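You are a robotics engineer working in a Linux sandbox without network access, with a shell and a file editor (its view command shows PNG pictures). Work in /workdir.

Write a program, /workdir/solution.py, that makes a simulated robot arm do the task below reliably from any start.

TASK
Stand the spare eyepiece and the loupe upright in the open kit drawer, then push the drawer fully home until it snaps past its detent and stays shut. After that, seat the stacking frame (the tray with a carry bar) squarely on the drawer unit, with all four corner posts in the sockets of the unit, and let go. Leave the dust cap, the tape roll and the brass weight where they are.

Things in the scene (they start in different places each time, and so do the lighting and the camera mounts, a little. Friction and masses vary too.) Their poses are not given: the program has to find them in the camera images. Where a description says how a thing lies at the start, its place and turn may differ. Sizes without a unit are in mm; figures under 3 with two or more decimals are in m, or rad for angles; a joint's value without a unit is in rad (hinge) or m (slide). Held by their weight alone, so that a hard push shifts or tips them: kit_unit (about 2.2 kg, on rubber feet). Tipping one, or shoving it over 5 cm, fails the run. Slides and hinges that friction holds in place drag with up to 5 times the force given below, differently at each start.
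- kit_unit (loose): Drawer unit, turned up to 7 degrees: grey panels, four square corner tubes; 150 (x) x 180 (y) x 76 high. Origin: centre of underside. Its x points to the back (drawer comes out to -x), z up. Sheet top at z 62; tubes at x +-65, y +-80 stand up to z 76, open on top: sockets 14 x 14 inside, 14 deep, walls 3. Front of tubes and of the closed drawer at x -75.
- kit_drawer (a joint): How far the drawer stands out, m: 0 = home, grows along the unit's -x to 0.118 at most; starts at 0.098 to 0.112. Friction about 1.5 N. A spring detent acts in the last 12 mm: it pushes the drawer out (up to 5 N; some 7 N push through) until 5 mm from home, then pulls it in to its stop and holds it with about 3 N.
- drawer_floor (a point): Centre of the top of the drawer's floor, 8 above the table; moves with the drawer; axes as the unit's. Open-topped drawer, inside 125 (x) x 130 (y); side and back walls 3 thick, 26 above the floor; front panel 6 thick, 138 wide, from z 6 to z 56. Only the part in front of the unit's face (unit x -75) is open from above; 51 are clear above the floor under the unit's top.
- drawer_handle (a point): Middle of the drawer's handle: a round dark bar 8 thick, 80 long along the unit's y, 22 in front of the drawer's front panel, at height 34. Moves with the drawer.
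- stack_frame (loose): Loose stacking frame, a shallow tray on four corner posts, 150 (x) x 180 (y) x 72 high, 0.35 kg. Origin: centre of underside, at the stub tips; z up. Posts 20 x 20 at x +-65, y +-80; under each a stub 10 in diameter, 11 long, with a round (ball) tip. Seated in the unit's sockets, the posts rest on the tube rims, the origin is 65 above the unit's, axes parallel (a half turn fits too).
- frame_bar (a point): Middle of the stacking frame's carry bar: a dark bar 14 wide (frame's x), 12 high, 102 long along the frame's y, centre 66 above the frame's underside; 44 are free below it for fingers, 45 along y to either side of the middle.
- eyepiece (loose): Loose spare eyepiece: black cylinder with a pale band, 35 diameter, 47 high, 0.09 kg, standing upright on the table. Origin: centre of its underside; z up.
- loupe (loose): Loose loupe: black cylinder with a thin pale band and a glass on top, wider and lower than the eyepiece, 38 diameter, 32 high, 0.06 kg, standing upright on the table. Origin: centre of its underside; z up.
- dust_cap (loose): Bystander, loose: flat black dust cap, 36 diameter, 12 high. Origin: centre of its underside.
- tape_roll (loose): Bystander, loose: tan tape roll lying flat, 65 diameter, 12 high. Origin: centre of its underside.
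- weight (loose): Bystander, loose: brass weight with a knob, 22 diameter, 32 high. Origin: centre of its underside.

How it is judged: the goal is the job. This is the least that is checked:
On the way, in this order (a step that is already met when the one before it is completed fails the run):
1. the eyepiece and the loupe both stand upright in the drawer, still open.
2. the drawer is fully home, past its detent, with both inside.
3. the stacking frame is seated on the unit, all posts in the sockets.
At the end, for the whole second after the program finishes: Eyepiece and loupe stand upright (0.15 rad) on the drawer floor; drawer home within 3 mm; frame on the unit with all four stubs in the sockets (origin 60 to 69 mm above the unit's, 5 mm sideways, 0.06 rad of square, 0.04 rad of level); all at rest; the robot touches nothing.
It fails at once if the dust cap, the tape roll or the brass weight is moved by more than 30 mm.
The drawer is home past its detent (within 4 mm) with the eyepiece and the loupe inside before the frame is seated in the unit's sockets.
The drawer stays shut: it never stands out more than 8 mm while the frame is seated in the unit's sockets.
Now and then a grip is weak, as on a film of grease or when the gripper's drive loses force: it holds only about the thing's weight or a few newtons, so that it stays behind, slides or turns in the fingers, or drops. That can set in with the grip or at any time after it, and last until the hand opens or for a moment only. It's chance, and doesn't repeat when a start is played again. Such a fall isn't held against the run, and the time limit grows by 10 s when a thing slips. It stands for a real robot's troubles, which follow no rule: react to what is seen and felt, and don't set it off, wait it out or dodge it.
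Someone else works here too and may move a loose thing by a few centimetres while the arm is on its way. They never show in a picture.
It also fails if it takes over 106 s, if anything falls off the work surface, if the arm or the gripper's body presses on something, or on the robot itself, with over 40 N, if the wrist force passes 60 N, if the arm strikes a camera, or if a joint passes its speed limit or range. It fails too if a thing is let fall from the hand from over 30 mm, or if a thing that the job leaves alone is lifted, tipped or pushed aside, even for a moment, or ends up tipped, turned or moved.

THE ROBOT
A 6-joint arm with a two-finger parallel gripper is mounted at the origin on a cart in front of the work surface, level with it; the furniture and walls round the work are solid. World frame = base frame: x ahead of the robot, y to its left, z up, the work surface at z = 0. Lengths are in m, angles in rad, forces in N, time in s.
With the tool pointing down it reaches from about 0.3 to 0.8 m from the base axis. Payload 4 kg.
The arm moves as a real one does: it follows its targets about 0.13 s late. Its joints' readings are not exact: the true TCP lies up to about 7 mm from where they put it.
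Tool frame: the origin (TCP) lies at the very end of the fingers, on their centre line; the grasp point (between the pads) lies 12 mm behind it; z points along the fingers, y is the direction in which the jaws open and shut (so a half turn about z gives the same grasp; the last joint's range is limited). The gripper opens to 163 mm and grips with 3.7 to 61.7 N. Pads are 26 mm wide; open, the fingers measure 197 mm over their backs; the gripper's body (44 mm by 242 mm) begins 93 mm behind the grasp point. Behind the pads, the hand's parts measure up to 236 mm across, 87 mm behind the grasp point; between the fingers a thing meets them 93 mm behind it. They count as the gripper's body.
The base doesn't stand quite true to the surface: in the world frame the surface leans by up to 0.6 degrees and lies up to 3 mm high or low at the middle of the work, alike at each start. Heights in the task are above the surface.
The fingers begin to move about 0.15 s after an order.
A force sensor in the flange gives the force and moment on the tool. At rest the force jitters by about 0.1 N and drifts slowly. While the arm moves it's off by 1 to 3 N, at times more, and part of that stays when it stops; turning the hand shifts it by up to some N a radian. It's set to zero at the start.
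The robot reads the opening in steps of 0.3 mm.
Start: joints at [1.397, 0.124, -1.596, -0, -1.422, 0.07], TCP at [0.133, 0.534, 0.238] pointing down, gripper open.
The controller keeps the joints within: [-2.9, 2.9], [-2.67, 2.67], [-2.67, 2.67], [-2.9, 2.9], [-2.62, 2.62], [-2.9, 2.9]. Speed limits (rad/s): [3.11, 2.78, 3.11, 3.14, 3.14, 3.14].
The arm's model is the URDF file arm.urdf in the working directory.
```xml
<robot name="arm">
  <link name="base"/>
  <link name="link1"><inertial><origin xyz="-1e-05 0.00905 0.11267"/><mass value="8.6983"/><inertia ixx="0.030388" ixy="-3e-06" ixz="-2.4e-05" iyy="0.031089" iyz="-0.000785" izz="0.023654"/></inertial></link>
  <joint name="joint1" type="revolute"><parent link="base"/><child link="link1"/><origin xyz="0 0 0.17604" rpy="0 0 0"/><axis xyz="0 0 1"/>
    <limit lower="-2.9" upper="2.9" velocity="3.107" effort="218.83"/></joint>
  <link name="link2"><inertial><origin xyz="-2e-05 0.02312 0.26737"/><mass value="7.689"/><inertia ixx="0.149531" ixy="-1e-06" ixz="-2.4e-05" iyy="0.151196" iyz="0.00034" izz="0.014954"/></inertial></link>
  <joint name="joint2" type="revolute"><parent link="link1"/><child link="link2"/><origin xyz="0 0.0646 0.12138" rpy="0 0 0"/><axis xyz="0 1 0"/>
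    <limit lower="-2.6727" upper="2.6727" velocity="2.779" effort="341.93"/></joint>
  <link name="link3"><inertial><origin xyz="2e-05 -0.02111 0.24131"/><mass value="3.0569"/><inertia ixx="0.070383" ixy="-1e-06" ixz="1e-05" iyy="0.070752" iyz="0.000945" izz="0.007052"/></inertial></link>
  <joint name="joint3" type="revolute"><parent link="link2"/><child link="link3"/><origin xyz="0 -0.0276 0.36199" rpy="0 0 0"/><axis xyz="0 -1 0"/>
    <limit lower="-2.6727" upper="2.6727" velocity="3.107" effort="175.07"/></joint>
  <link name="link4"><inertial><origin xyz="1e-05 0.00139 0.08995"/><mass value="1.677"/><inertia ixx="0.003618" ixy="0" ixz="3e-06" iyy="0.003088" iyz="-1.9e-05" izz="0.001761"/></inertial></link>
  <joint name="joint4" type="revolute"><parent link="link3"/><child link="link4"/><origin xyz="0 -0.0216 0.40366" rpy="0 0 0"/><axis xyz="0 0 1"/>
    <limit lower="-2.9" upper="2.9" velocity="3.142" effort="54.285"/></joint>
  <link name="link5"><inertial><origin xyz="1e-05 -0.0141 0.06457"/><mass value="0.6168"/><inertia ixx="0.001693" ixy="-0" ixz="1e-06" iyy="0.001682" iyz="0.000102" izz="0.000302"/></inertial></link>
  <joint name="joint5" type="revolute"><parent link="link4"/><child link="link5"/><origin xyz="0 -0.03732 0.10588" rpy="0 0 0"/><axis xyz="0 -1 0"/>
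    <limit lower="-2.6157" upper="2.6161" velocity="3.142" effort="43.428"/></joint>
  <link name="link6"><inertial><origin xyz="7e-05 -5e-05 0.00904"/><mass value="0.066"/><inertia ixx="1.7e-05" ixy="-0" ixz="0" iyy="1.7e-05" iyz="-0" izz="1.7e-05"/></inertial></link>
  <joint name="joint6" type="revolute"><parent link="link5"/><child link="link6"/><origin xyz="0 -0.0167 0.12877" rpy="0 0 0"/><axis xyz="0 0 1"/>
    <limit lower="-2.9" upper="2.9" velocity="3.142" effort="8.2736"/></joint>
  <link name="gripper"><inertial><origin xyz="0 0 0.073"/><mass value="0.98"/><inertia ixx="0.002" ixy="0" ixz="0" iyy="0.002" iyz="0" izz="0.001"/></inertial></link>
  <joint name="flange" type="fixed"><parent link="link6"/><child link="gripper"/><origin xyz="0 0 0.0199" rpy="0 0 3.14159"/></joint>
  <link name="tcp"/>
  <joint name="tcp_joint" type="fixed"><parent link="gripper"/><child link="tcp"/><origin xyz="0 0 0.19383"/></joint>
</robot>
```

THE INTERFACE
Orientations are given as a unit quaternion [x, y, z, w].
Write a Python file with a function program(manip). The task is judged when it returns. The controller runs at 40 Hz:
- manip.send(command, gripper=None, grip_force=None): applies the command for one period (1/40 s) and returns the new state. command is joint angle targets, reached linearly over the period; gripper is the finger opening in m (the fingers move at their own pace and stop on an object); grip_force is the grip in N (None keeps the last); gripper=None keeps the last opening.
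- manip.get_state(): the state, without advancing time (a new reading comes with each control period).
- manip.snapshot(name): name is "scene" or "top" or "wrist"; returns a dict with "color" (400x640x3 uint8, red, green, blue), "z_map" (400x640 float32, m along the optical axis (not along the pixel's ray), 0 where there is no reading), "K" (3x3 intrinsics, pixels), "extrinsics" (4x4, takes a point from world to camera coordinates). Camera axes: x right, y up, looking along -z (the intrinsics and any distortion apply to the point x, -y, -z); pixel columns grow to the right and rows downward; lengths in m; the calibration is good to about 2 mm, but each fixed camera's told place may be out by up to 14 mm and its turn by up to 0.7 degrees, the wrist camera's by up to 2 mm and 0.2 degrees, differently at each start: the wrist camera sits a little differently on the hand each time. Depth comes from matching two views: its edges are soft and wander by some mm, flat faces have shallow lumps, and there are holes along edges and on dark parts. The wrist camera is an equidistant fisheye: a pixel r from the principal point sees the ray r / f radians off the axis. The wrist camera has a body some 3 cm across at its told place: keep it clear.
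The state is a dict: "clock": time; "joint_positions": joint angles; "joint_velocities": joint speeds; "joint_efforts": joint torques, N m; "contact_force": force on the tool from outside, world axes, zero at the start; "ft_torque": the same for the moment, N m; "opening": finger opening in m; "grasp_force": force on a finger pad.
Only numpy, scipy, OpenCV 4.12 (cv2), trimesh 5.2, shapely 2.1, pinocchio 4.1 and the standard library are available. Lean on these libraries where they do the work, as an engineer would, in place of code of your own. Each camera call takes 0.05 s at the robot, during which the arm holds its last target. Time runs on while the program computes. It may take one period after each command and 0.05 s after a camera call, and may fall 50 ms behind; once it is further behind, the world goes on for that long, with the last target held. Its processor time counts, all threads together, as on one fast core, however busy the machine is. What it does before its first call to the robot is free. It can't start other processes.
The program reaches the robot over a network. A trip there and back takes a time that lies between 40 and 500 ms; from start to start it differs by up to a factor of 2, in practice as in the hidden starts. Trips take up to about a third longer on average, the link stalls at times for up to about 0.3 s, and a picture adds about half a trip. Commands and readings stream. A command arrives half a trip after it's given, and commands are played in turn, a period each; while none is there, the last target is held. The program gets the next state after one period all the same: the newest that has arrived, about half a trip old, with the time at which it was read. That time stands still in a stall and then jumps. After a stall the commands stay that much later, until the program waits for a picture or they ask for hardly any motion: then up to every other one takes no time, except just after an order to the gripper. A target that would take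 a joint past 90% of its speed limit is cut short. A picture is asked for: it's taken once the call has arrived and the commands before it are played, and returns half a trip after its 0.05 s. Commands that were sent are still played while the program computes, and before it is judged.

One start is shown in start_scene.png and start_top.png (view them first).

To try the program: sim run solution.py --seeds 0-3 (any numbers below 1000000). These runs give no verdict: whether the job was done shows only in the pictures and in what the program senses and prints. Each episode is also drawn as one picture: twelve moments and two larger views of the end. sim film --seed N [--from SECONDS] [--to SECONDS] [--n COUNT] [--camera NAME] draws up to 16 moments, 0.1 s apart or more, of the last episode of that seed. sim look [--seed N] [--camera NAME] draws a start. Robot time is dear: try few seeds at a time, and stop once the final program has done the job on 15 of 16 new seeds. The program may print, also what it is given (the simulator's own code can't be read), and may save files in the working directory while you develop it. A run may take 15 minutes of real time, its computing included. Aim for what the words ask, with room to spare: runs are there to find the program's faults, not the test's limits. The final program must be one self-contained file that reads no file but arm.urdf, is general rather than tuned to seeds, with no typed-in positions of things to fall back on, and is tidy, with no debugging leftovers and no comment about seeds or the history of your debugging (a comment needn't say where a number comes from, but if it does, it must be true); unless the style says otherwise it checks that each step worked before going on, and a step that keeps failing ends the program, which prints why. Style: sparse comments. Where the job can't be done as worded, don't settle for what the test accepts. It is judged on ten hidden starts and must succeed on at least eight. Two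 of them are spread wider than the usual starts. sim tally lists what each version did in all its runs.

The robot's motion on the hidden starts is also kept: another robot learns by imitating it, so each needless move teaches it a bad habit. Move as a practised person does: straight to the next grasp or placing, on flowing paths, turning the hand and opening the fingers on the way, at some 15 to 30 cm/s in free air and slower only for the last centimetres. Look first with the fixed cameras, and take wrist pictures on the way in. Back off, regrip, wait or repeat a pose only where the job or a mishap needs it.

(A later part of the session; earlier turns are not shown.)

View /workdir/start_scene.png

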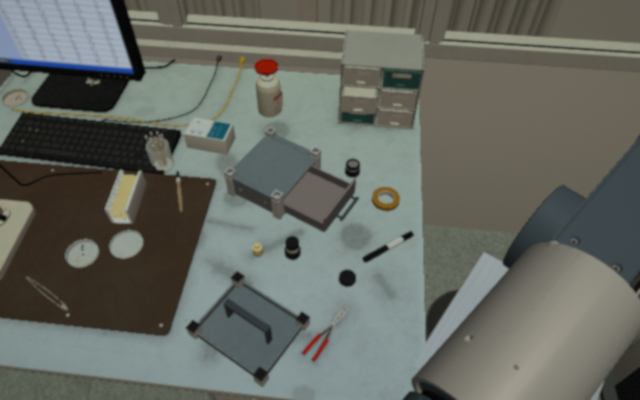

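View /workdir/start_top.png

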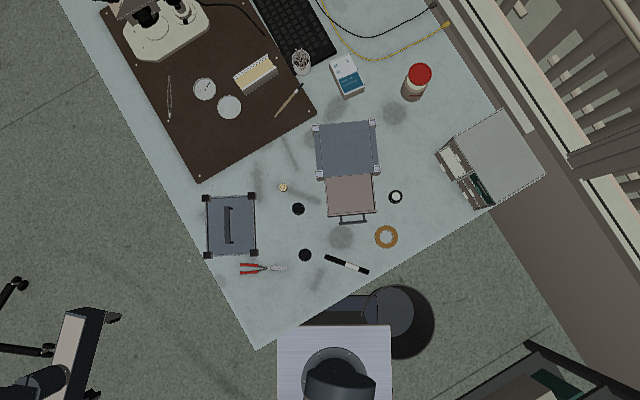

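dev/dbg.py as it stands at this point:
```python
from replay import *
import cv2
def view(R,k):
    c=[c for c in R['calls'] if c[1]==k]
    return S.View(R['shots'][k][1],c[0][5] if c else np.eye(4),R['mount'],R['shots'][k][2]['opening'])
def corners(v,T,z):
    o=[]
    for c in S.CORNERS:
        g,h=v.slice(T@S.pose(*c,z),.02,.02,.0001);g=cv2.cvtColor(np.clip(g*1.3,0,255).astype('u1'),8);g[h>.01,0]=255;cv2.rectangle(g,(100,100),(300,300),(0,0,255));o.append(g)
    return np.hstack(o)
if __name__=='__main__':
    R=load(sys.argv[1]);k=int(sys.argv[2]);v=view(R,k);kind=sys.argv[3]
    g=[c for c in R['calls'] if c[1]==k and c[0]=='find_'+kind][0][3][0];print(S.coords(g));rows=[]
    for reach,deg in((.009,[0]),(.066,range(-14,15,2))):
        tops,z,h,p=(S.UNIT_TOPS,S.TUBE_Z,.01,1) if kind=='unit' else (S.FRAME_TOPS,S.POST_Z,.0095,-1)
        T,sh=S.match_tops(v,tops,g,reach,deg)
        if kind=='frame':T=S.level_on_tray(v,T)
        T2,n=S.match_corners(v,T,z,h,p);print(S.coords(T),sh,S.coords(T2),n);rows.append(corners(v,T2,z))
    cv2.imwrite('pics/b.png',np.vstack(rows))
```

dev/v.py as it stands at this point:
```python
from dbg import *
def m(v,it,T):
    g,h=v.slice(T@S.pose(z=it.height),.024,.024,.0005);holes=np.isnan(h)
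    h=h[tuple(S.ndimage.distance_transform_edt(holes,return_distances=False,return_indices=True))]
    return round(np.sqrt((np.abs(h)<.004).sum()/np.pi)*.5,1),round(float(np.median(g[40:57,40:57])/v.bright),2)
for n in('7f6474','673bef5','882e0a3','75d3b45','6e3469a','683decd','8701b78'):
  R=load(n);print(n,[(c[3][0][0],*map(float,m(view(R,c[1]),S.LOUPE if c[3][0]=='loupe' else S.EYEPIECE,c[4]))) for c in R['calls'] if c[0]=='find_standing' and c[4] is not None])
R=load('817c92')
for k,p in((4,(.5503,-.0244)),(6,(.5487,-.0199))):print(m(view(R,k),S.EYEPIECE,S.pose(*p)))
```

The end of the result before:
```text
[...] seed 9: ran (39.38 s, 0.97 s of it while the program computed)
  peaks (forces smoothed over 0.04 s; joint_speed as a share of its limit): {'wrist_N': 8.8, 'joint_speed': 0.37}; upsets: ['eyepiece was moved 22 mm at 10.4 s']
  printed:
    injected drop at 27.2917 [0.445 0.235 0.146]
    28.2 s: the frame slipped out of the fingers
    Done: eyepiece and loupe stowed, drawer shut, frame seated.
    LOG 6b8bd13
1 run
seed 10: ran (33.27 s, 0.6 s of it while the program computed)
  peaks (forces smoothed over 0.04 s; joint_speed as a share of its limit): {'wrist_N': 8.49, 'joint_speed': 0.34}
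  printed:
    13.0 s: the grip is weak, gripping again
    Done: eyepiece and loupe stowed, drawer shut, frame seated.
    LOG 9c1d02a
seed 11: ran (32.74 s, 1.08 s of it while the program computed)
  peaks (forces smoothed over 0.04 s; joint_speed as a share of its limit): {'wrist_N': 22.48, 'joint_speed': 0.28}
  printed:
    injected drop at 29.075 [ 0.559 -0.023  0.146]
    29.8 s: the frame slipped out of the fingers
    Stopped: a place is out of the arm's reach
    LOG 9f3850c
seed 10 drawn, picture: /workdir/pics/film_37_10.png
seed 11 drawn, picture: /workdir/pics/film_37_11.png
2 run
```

```bash
cd /workdir; for n in 106aff2 2feccc1 6b8bd13 9c1d02a; do echo $n; python3 dev/rep.py $n | grep -v -e ridge -e find_unit| head -16; done; cp pics/b.png pics/c.png; python3 dev/rep.py 9f3850c | tail -8
```

View /workdir/pics/film_37_11.png

View /workdir/pics/c.png

```text
106aff2
mount [ 0.0686 -0.0174  0.1739]
2 3.9 find_standing eyepiece [ 0.5149  0.0684  0.     -0.     -0.      0.    ]
4 8.6 find_fallen eyepiece None
5 10.8 find_fallen eyepiece None
6 13.7 find_fallen eyepiece [ 0.5806 -0.1272  0.008  -0.      0.0098  0.0174]
7 15.2 find_standing eyepiece [ 0.5814 -0.1256  0.008   0.     -0.      0.    ]
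8 16.9 find_standing loupe [ 0.4631 -0.2357  0.      0.     -0.      0.    ]
9 20.6 find_in_hand loupe [-0.0015  0.     -0.0088  0.     -0.0053 -0.    ]
10 22.4 find_standing loupe [ 0.5656 -0.1796  0.008   1.5025 -0.      0.    ]
11 24.1 find_handle  -0.19873143038749694
11 24.1 find_standing eyepiece [ 0.5798 -0.1254  0.008  -0.0683  0.      0.    ]
11 24.1 find_standing loupe [ 0.5642 -0.1787  0.008  -0.0683  0.      0.    ]
12 26.8 find_handle  -0.09654761247932911
13 29.5 find_frame  [ 0.4998  0.211  -0.0001 -1.0872  0.0008 -0.0001]
14 34.0 find_frame  [ 0.615  -0.153   0.0946 -0.0825 -0.0027  0.0072]
15 36.4 find_frame  [ 0.6895 -0.1599  0.0651 -0.0695 -0.0002  0.    ]
2feccc1
mount [ 0.0686 -0.0178  0.174 ]
2 4.0 find_standing eyepiece [ 0.5154  0.1053  0.      0.     -0.      0.    ]
4 9.0 find_fallen eyepiece None
5 11.0 find_fallen eyepiece None
6 13.8 find_fallen eyepiece [ 0.5405 -0.1089  0.0257 -2.3562  1.5529 -0.8674]
7 15.2 find_fallen eyepiece [ 0.5416 -0.1118  0.0253 -2.3562  1.5385 -0.856 ]
8 19.1 find_in_hand eyepiece [ 0.0204  0.     -0.006   0.     -1.0395 -0.    ]
9 22.0 find_fallen eyepiece [ 0.4259 -0.023   0.0172 -0.      1.5587  0.9998]
10 26.6 find_in_hand eyepiece [ 0.009   0.     -0.0126  0.     -0.7676 -0.    ]
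11 29.5 find_standing eyepiece [ 0.4559 -0.0261  0.      2.1417 -0.      0.    ]
12 32.9 find_in_hand eyepiece [-0.0013  0.     -0.0072  0.      0.0113  0.    ]
13 35.8 find_standing eyepiece [ 0.5433 -0.1134  0.008   1.6319 -0.      0.    ]
14 37.8 find_standing loupe [ 0.5172 -0.2613  0.     -0.     -0.      0.    ]
15 41.1 find_in_hand loupe [-0.0012  0.     -0.0082  0.     -0.0069 -0.    ]
16 42.9 find_standing loupe [ 0.5472 -0.1716  0.008   1.634  -0.      0.    ]
17 44.6 find_handle  -0.2075771962761879
6b8bd13
mount [ 0.0686 -0.0166  0.1738]
2 3.8 find_standing loupe [ 0.5781  0.0818  0.     -0.     -0.      0.    ]
3 7.2 find_in_hand loupe [-0.0008  0.     -0.0086  0.     -0.0215 -0.    ]
4 8.9 find_standing loupe [ 0.5172 -0.0751  0.008   1.6317 -0.      0.    ]
5 11.2 find_standing eyepiece [ 0.4901 -0.3307  0.     -0.     -0.      0.    ]
6 15.3 find_in_hand eyepiece [-0.0016  0.     -0.0079  0.      0.014   0.    ]
7 17.0 find_standing eyepiece [ 0.5202 -0.1334  0.008   1.6324 -0.      0.    ]
8 18.7 find_handle  -0.2046660265684128
8 18.7 find_standing loupe [ 0.5149 -0.0766  0.008   0.0616 -0.      0.    ]
8 18.7 find_standing eyepiece [ 0.5185 -0.1328  0.008   0.0616 -0.      0.    ]
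9 21.5 find_handle  -0.0970125777900219
10 24.2 find_frame  [ 0.4278  0.2735 -0.0002  0.5159  0.0001  0.    ]
11 29.4 find_frame  [ 0.4906  0.0733  0.0158  0.2157 -0.2334  0.0072]
11 29.4 find_fallen_frame  [ 0.4906  0.0733  0.0158  0.2157 -0.2334  0.0072]
12 30.7 find_frame  [ 0.49    0.0736  0.0156  0.2164 -0.2319  0.0068]
13 34.6 find_frame  [ 0.5689 -0.0981  0.097   0.0654  0.0004  0.0065]
9c1d02a
mount [ 0.0686 -0.0179  0.1738]
2 3.7 find_standing loupe [ 0.6111  0.1508  0.      0.     -0.      0.    ]
3 7.4 find_in_hand loupe [-0.0014  0.     -0.0092  0.     -0.0108 -0.    ]
4 9.1 find_standing loupe [ 0.5177 -0.0312  0.008   1.4816 -0.      0.    ]
5 11.0 find_standing eyepiece [ 0.5275 -0.2107  0.     -0.     -0.      0.    ]
6 15.7 find_in_hand eyepiece [-0.0015  0.     -0.0067  0.      0.0274  0.    ]
7 17.4 find_standing eyepiece [ 0.5132 -0.089   0.008   1.4826 -0.      0.    ]
8 19.0 find_handle  -0.20292400032281876
8 19.0 find_standing loupe [ 0.5165 -0.0317  0.008  -0.0882  0.      0.    ]
8 19.0 find_standing eyepiece [ 0.5112 -0.0887  0.008  -0.0882  0.      0.    ]
9 21.8 find_handle  -0.09721653935909272
10 24.2 find_frame  [ 0.4492  0.2708 -0.0001  0.7361  0.0001  0.0003]
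11 28.6 find_frame  [ 0.5629 -0.0613  0.0993 -0.0788 -0.0034  0.0017]
12 31.0 find_frame  [ 0.6391 -0.0731  0.0657 -0.0883  0.0004 -0.001 ]
path dev when z<.05: max 4.4; overall 5.8
10 22.7 find_unit  [ 0.6945 -0.1553  0.     -0.1202  0.      0.    ]
10 22.7 find_ridge  -0.09645092859864235
10 22.7 find_handle  -0.0977212061882019
11 25.3 find_frame  [ 0.4597  0.1742 -0.0001  0.4622  0.0001 -0.0003]
13 30.8 find_frame  None
13 30.8 find_frame  [ 0.6129 -0.1425  0.0501 -0.1189 -0.8049  0.0001]
13 30.8 find_fallen_frame  [ 0.6129 -0.1425  0.0501 -0.1189 -0.8049  0.0001]
path dev when z<.05: max 4.6; overall 4.8
```

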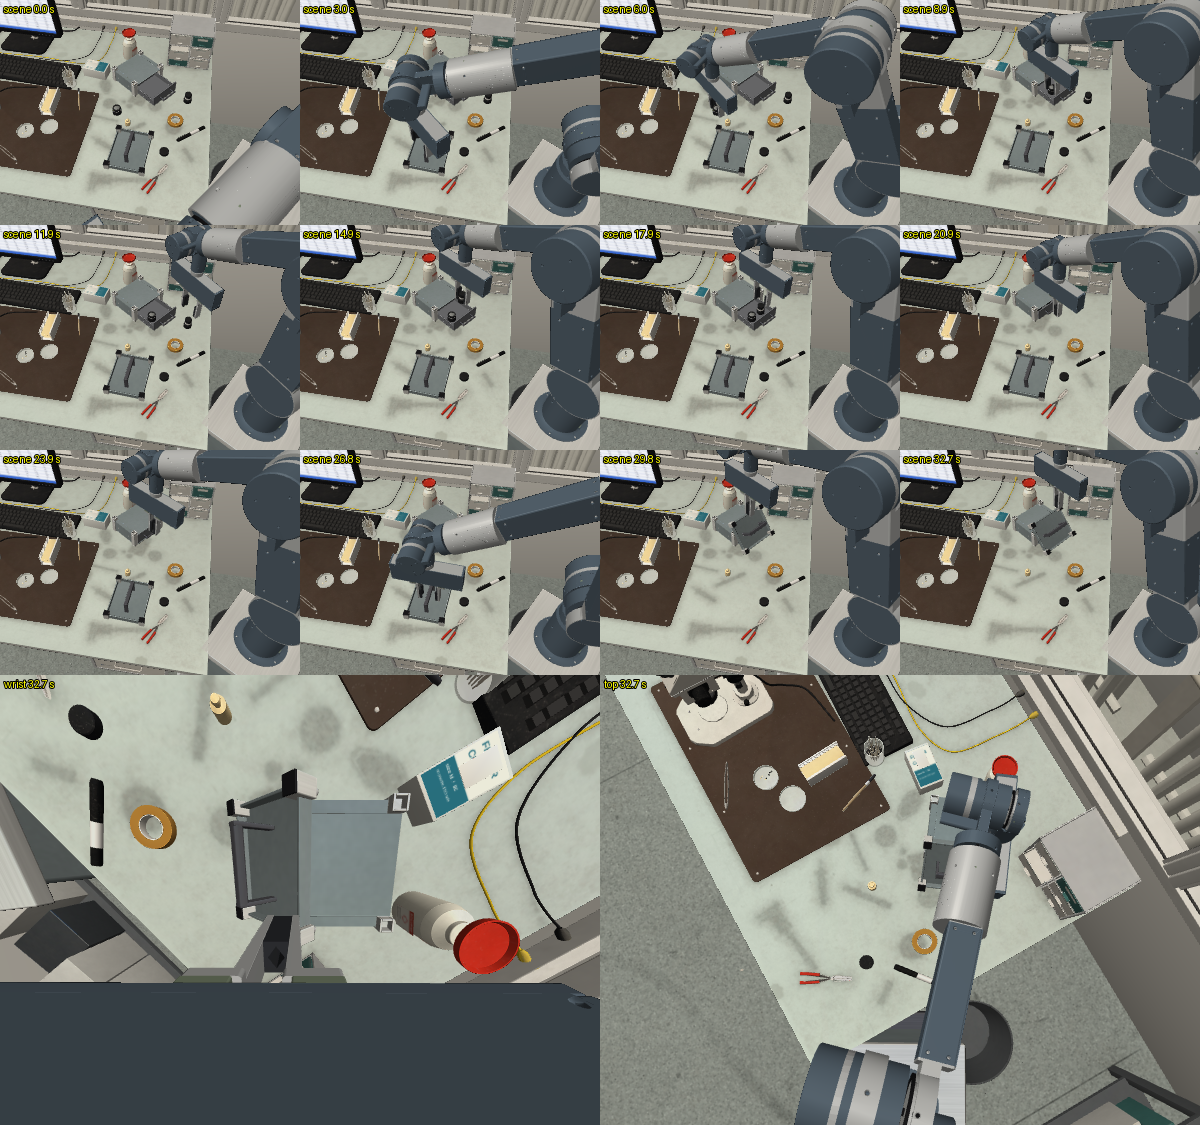

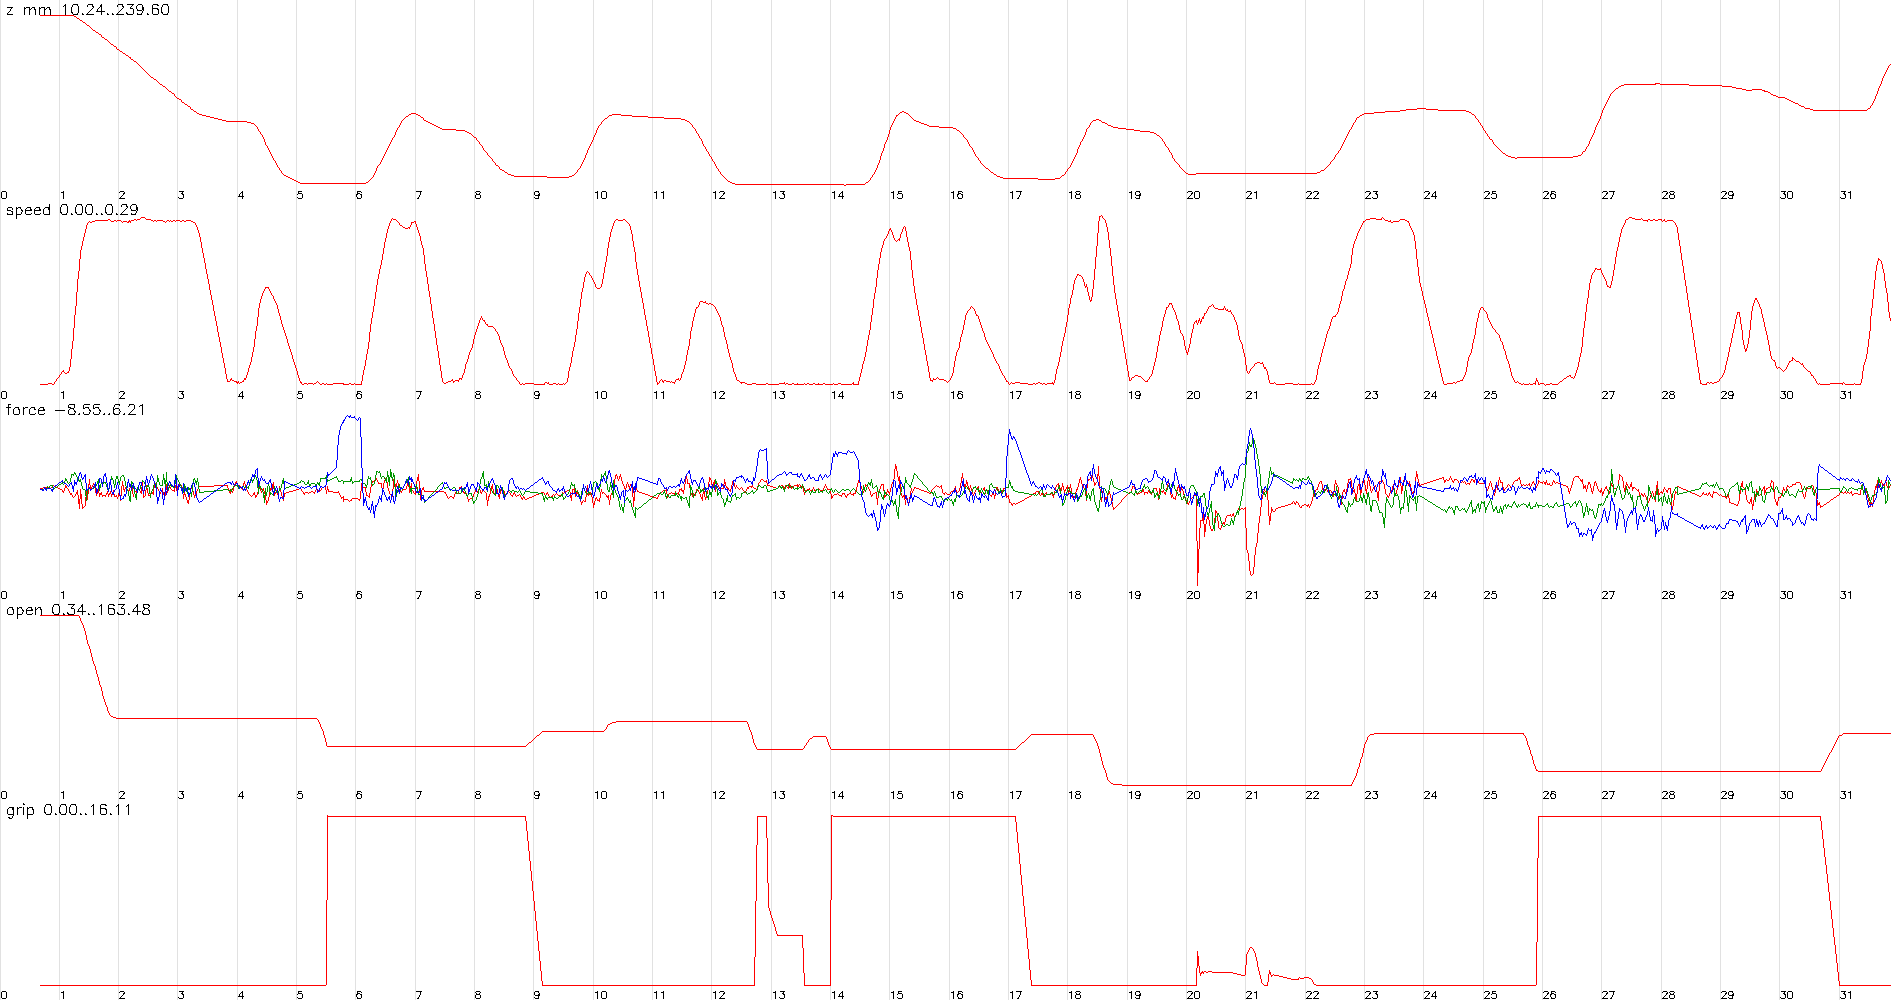

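```bash
cd /workdir; cat > dev/v.py <<'E'
from dbg import *
for n,t0 in(('75d3b45',7.6),('6e3469a',6.2),('2feccc1',3.3),('6b8bd13',10.4)):
    R=load(n);A=S.Arm(Fake(R),S.pin.buildModelFromUrdf('arm.urdf'));c=[c for c in R['calls'] if c[0]=='find_standing' and c[3][0]=='eyepiece'][0]
    t=np.array([s['clock'] for q,g,s in R['log']]);P=np.array([A.fk(s['joint_positions'])[:3,3] for q,g,s in R['log']]);d=np.linalg.norm(P-c[3][1][:3,3]-[0,0,.02],axis=1)
    print(n,np.interp(t0+np.array([-1,-.6,-.3,0,.3]),t,d),'look',c[2],np.interp(c[2],t,d))
R=load('9f3850c');A=S.Arm(Fake(R),S.pin.buildModelFromUrdf('arm.urdf'));A.q=R['log'][-1][0];F=R['calls'][-1][4]
for side in(1,-1):
  for f in(1,.8,.6,.4):
    p=S.coords(F@S.pose(z=.042,yaw=side*np.pi/2));p[4:]*=f;q=A.q
    for b in np.linspace(A.target(),p,12):
        q=A.ik(b,q)
        if q is None:break
    print(side,f,p,q,A.reaches(p))
E
python3 dev/v.py
```

```text
75d3b45 [0.3746 0.3394 0.2781 0.2099 0.1869] look 11.6 0.08312737408625208
6e3469a [0.3268 0.3258 0.3262 0.303  0.2964] look 14.8333 0.08205678627040211
2feccc1 [0.3915 0.3317 0.2532 0.1731 0.1173] look 4.025 0.08545621193371566
6b8bd13 [0.2431 0.247  0.2353 0.1897 0.167 ] look 11.1667 0.1745118632301159
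1 1 [ 0.5829 -0.1389  0.0792  1.4519 -0.0001 -0.8049] [-0.2411 -0.0698 -2.3056  0.7022 -0.1366 -2.3533] False
1 0.8 [ 0.5829 -0.1389  0.0792  1.4519 -0.0001 -0.6439] [-0.1977 -0.0378 -2.2359  0.1585 -0.3046 -1.7852] True
1 0.6 [ 0.5829 -0.1389  0.0792  1.4519 -0.     -0.483 ] [-0.1881  0.0331 -2.1047  0.0645 -0.5226 -1.688 ] True
1 0.4 [ 0.5829 -0.1389  0.0792  1.4519 -0.     -0.322 ] [-0.1807  0.1314 -1.954   0.0292 -0.735  -1.6512] True
-1 1 [ 0.5829 -0.1389  0.0792 -1.6897  0.0001  0.8049] [-0.2411 -0.0698 -2.3056  0.7022 -0.1366  0.7883] False
-1 0.8 [ 0.5829 -0.1389  0.0792 -1.6897  0.0001  0.6439] [-0.1977 -0.0378 -2.2359  0.1585 -0.3046  1.3564] True
-1 0.6 [ 0.5829 -0.1389  0.0792 -1.6897  0.      0.483 ] [-0.1881  0.0331 -2.1047  0.0645 -0.5226  1.4536] True
-1 0.4 [ 0.5829 -0.1389  0.0792 -1.6897  0.      0.322 ] [-0.1807  0.1314 -1.954   0.0292 -0.735   1.4904] True
```

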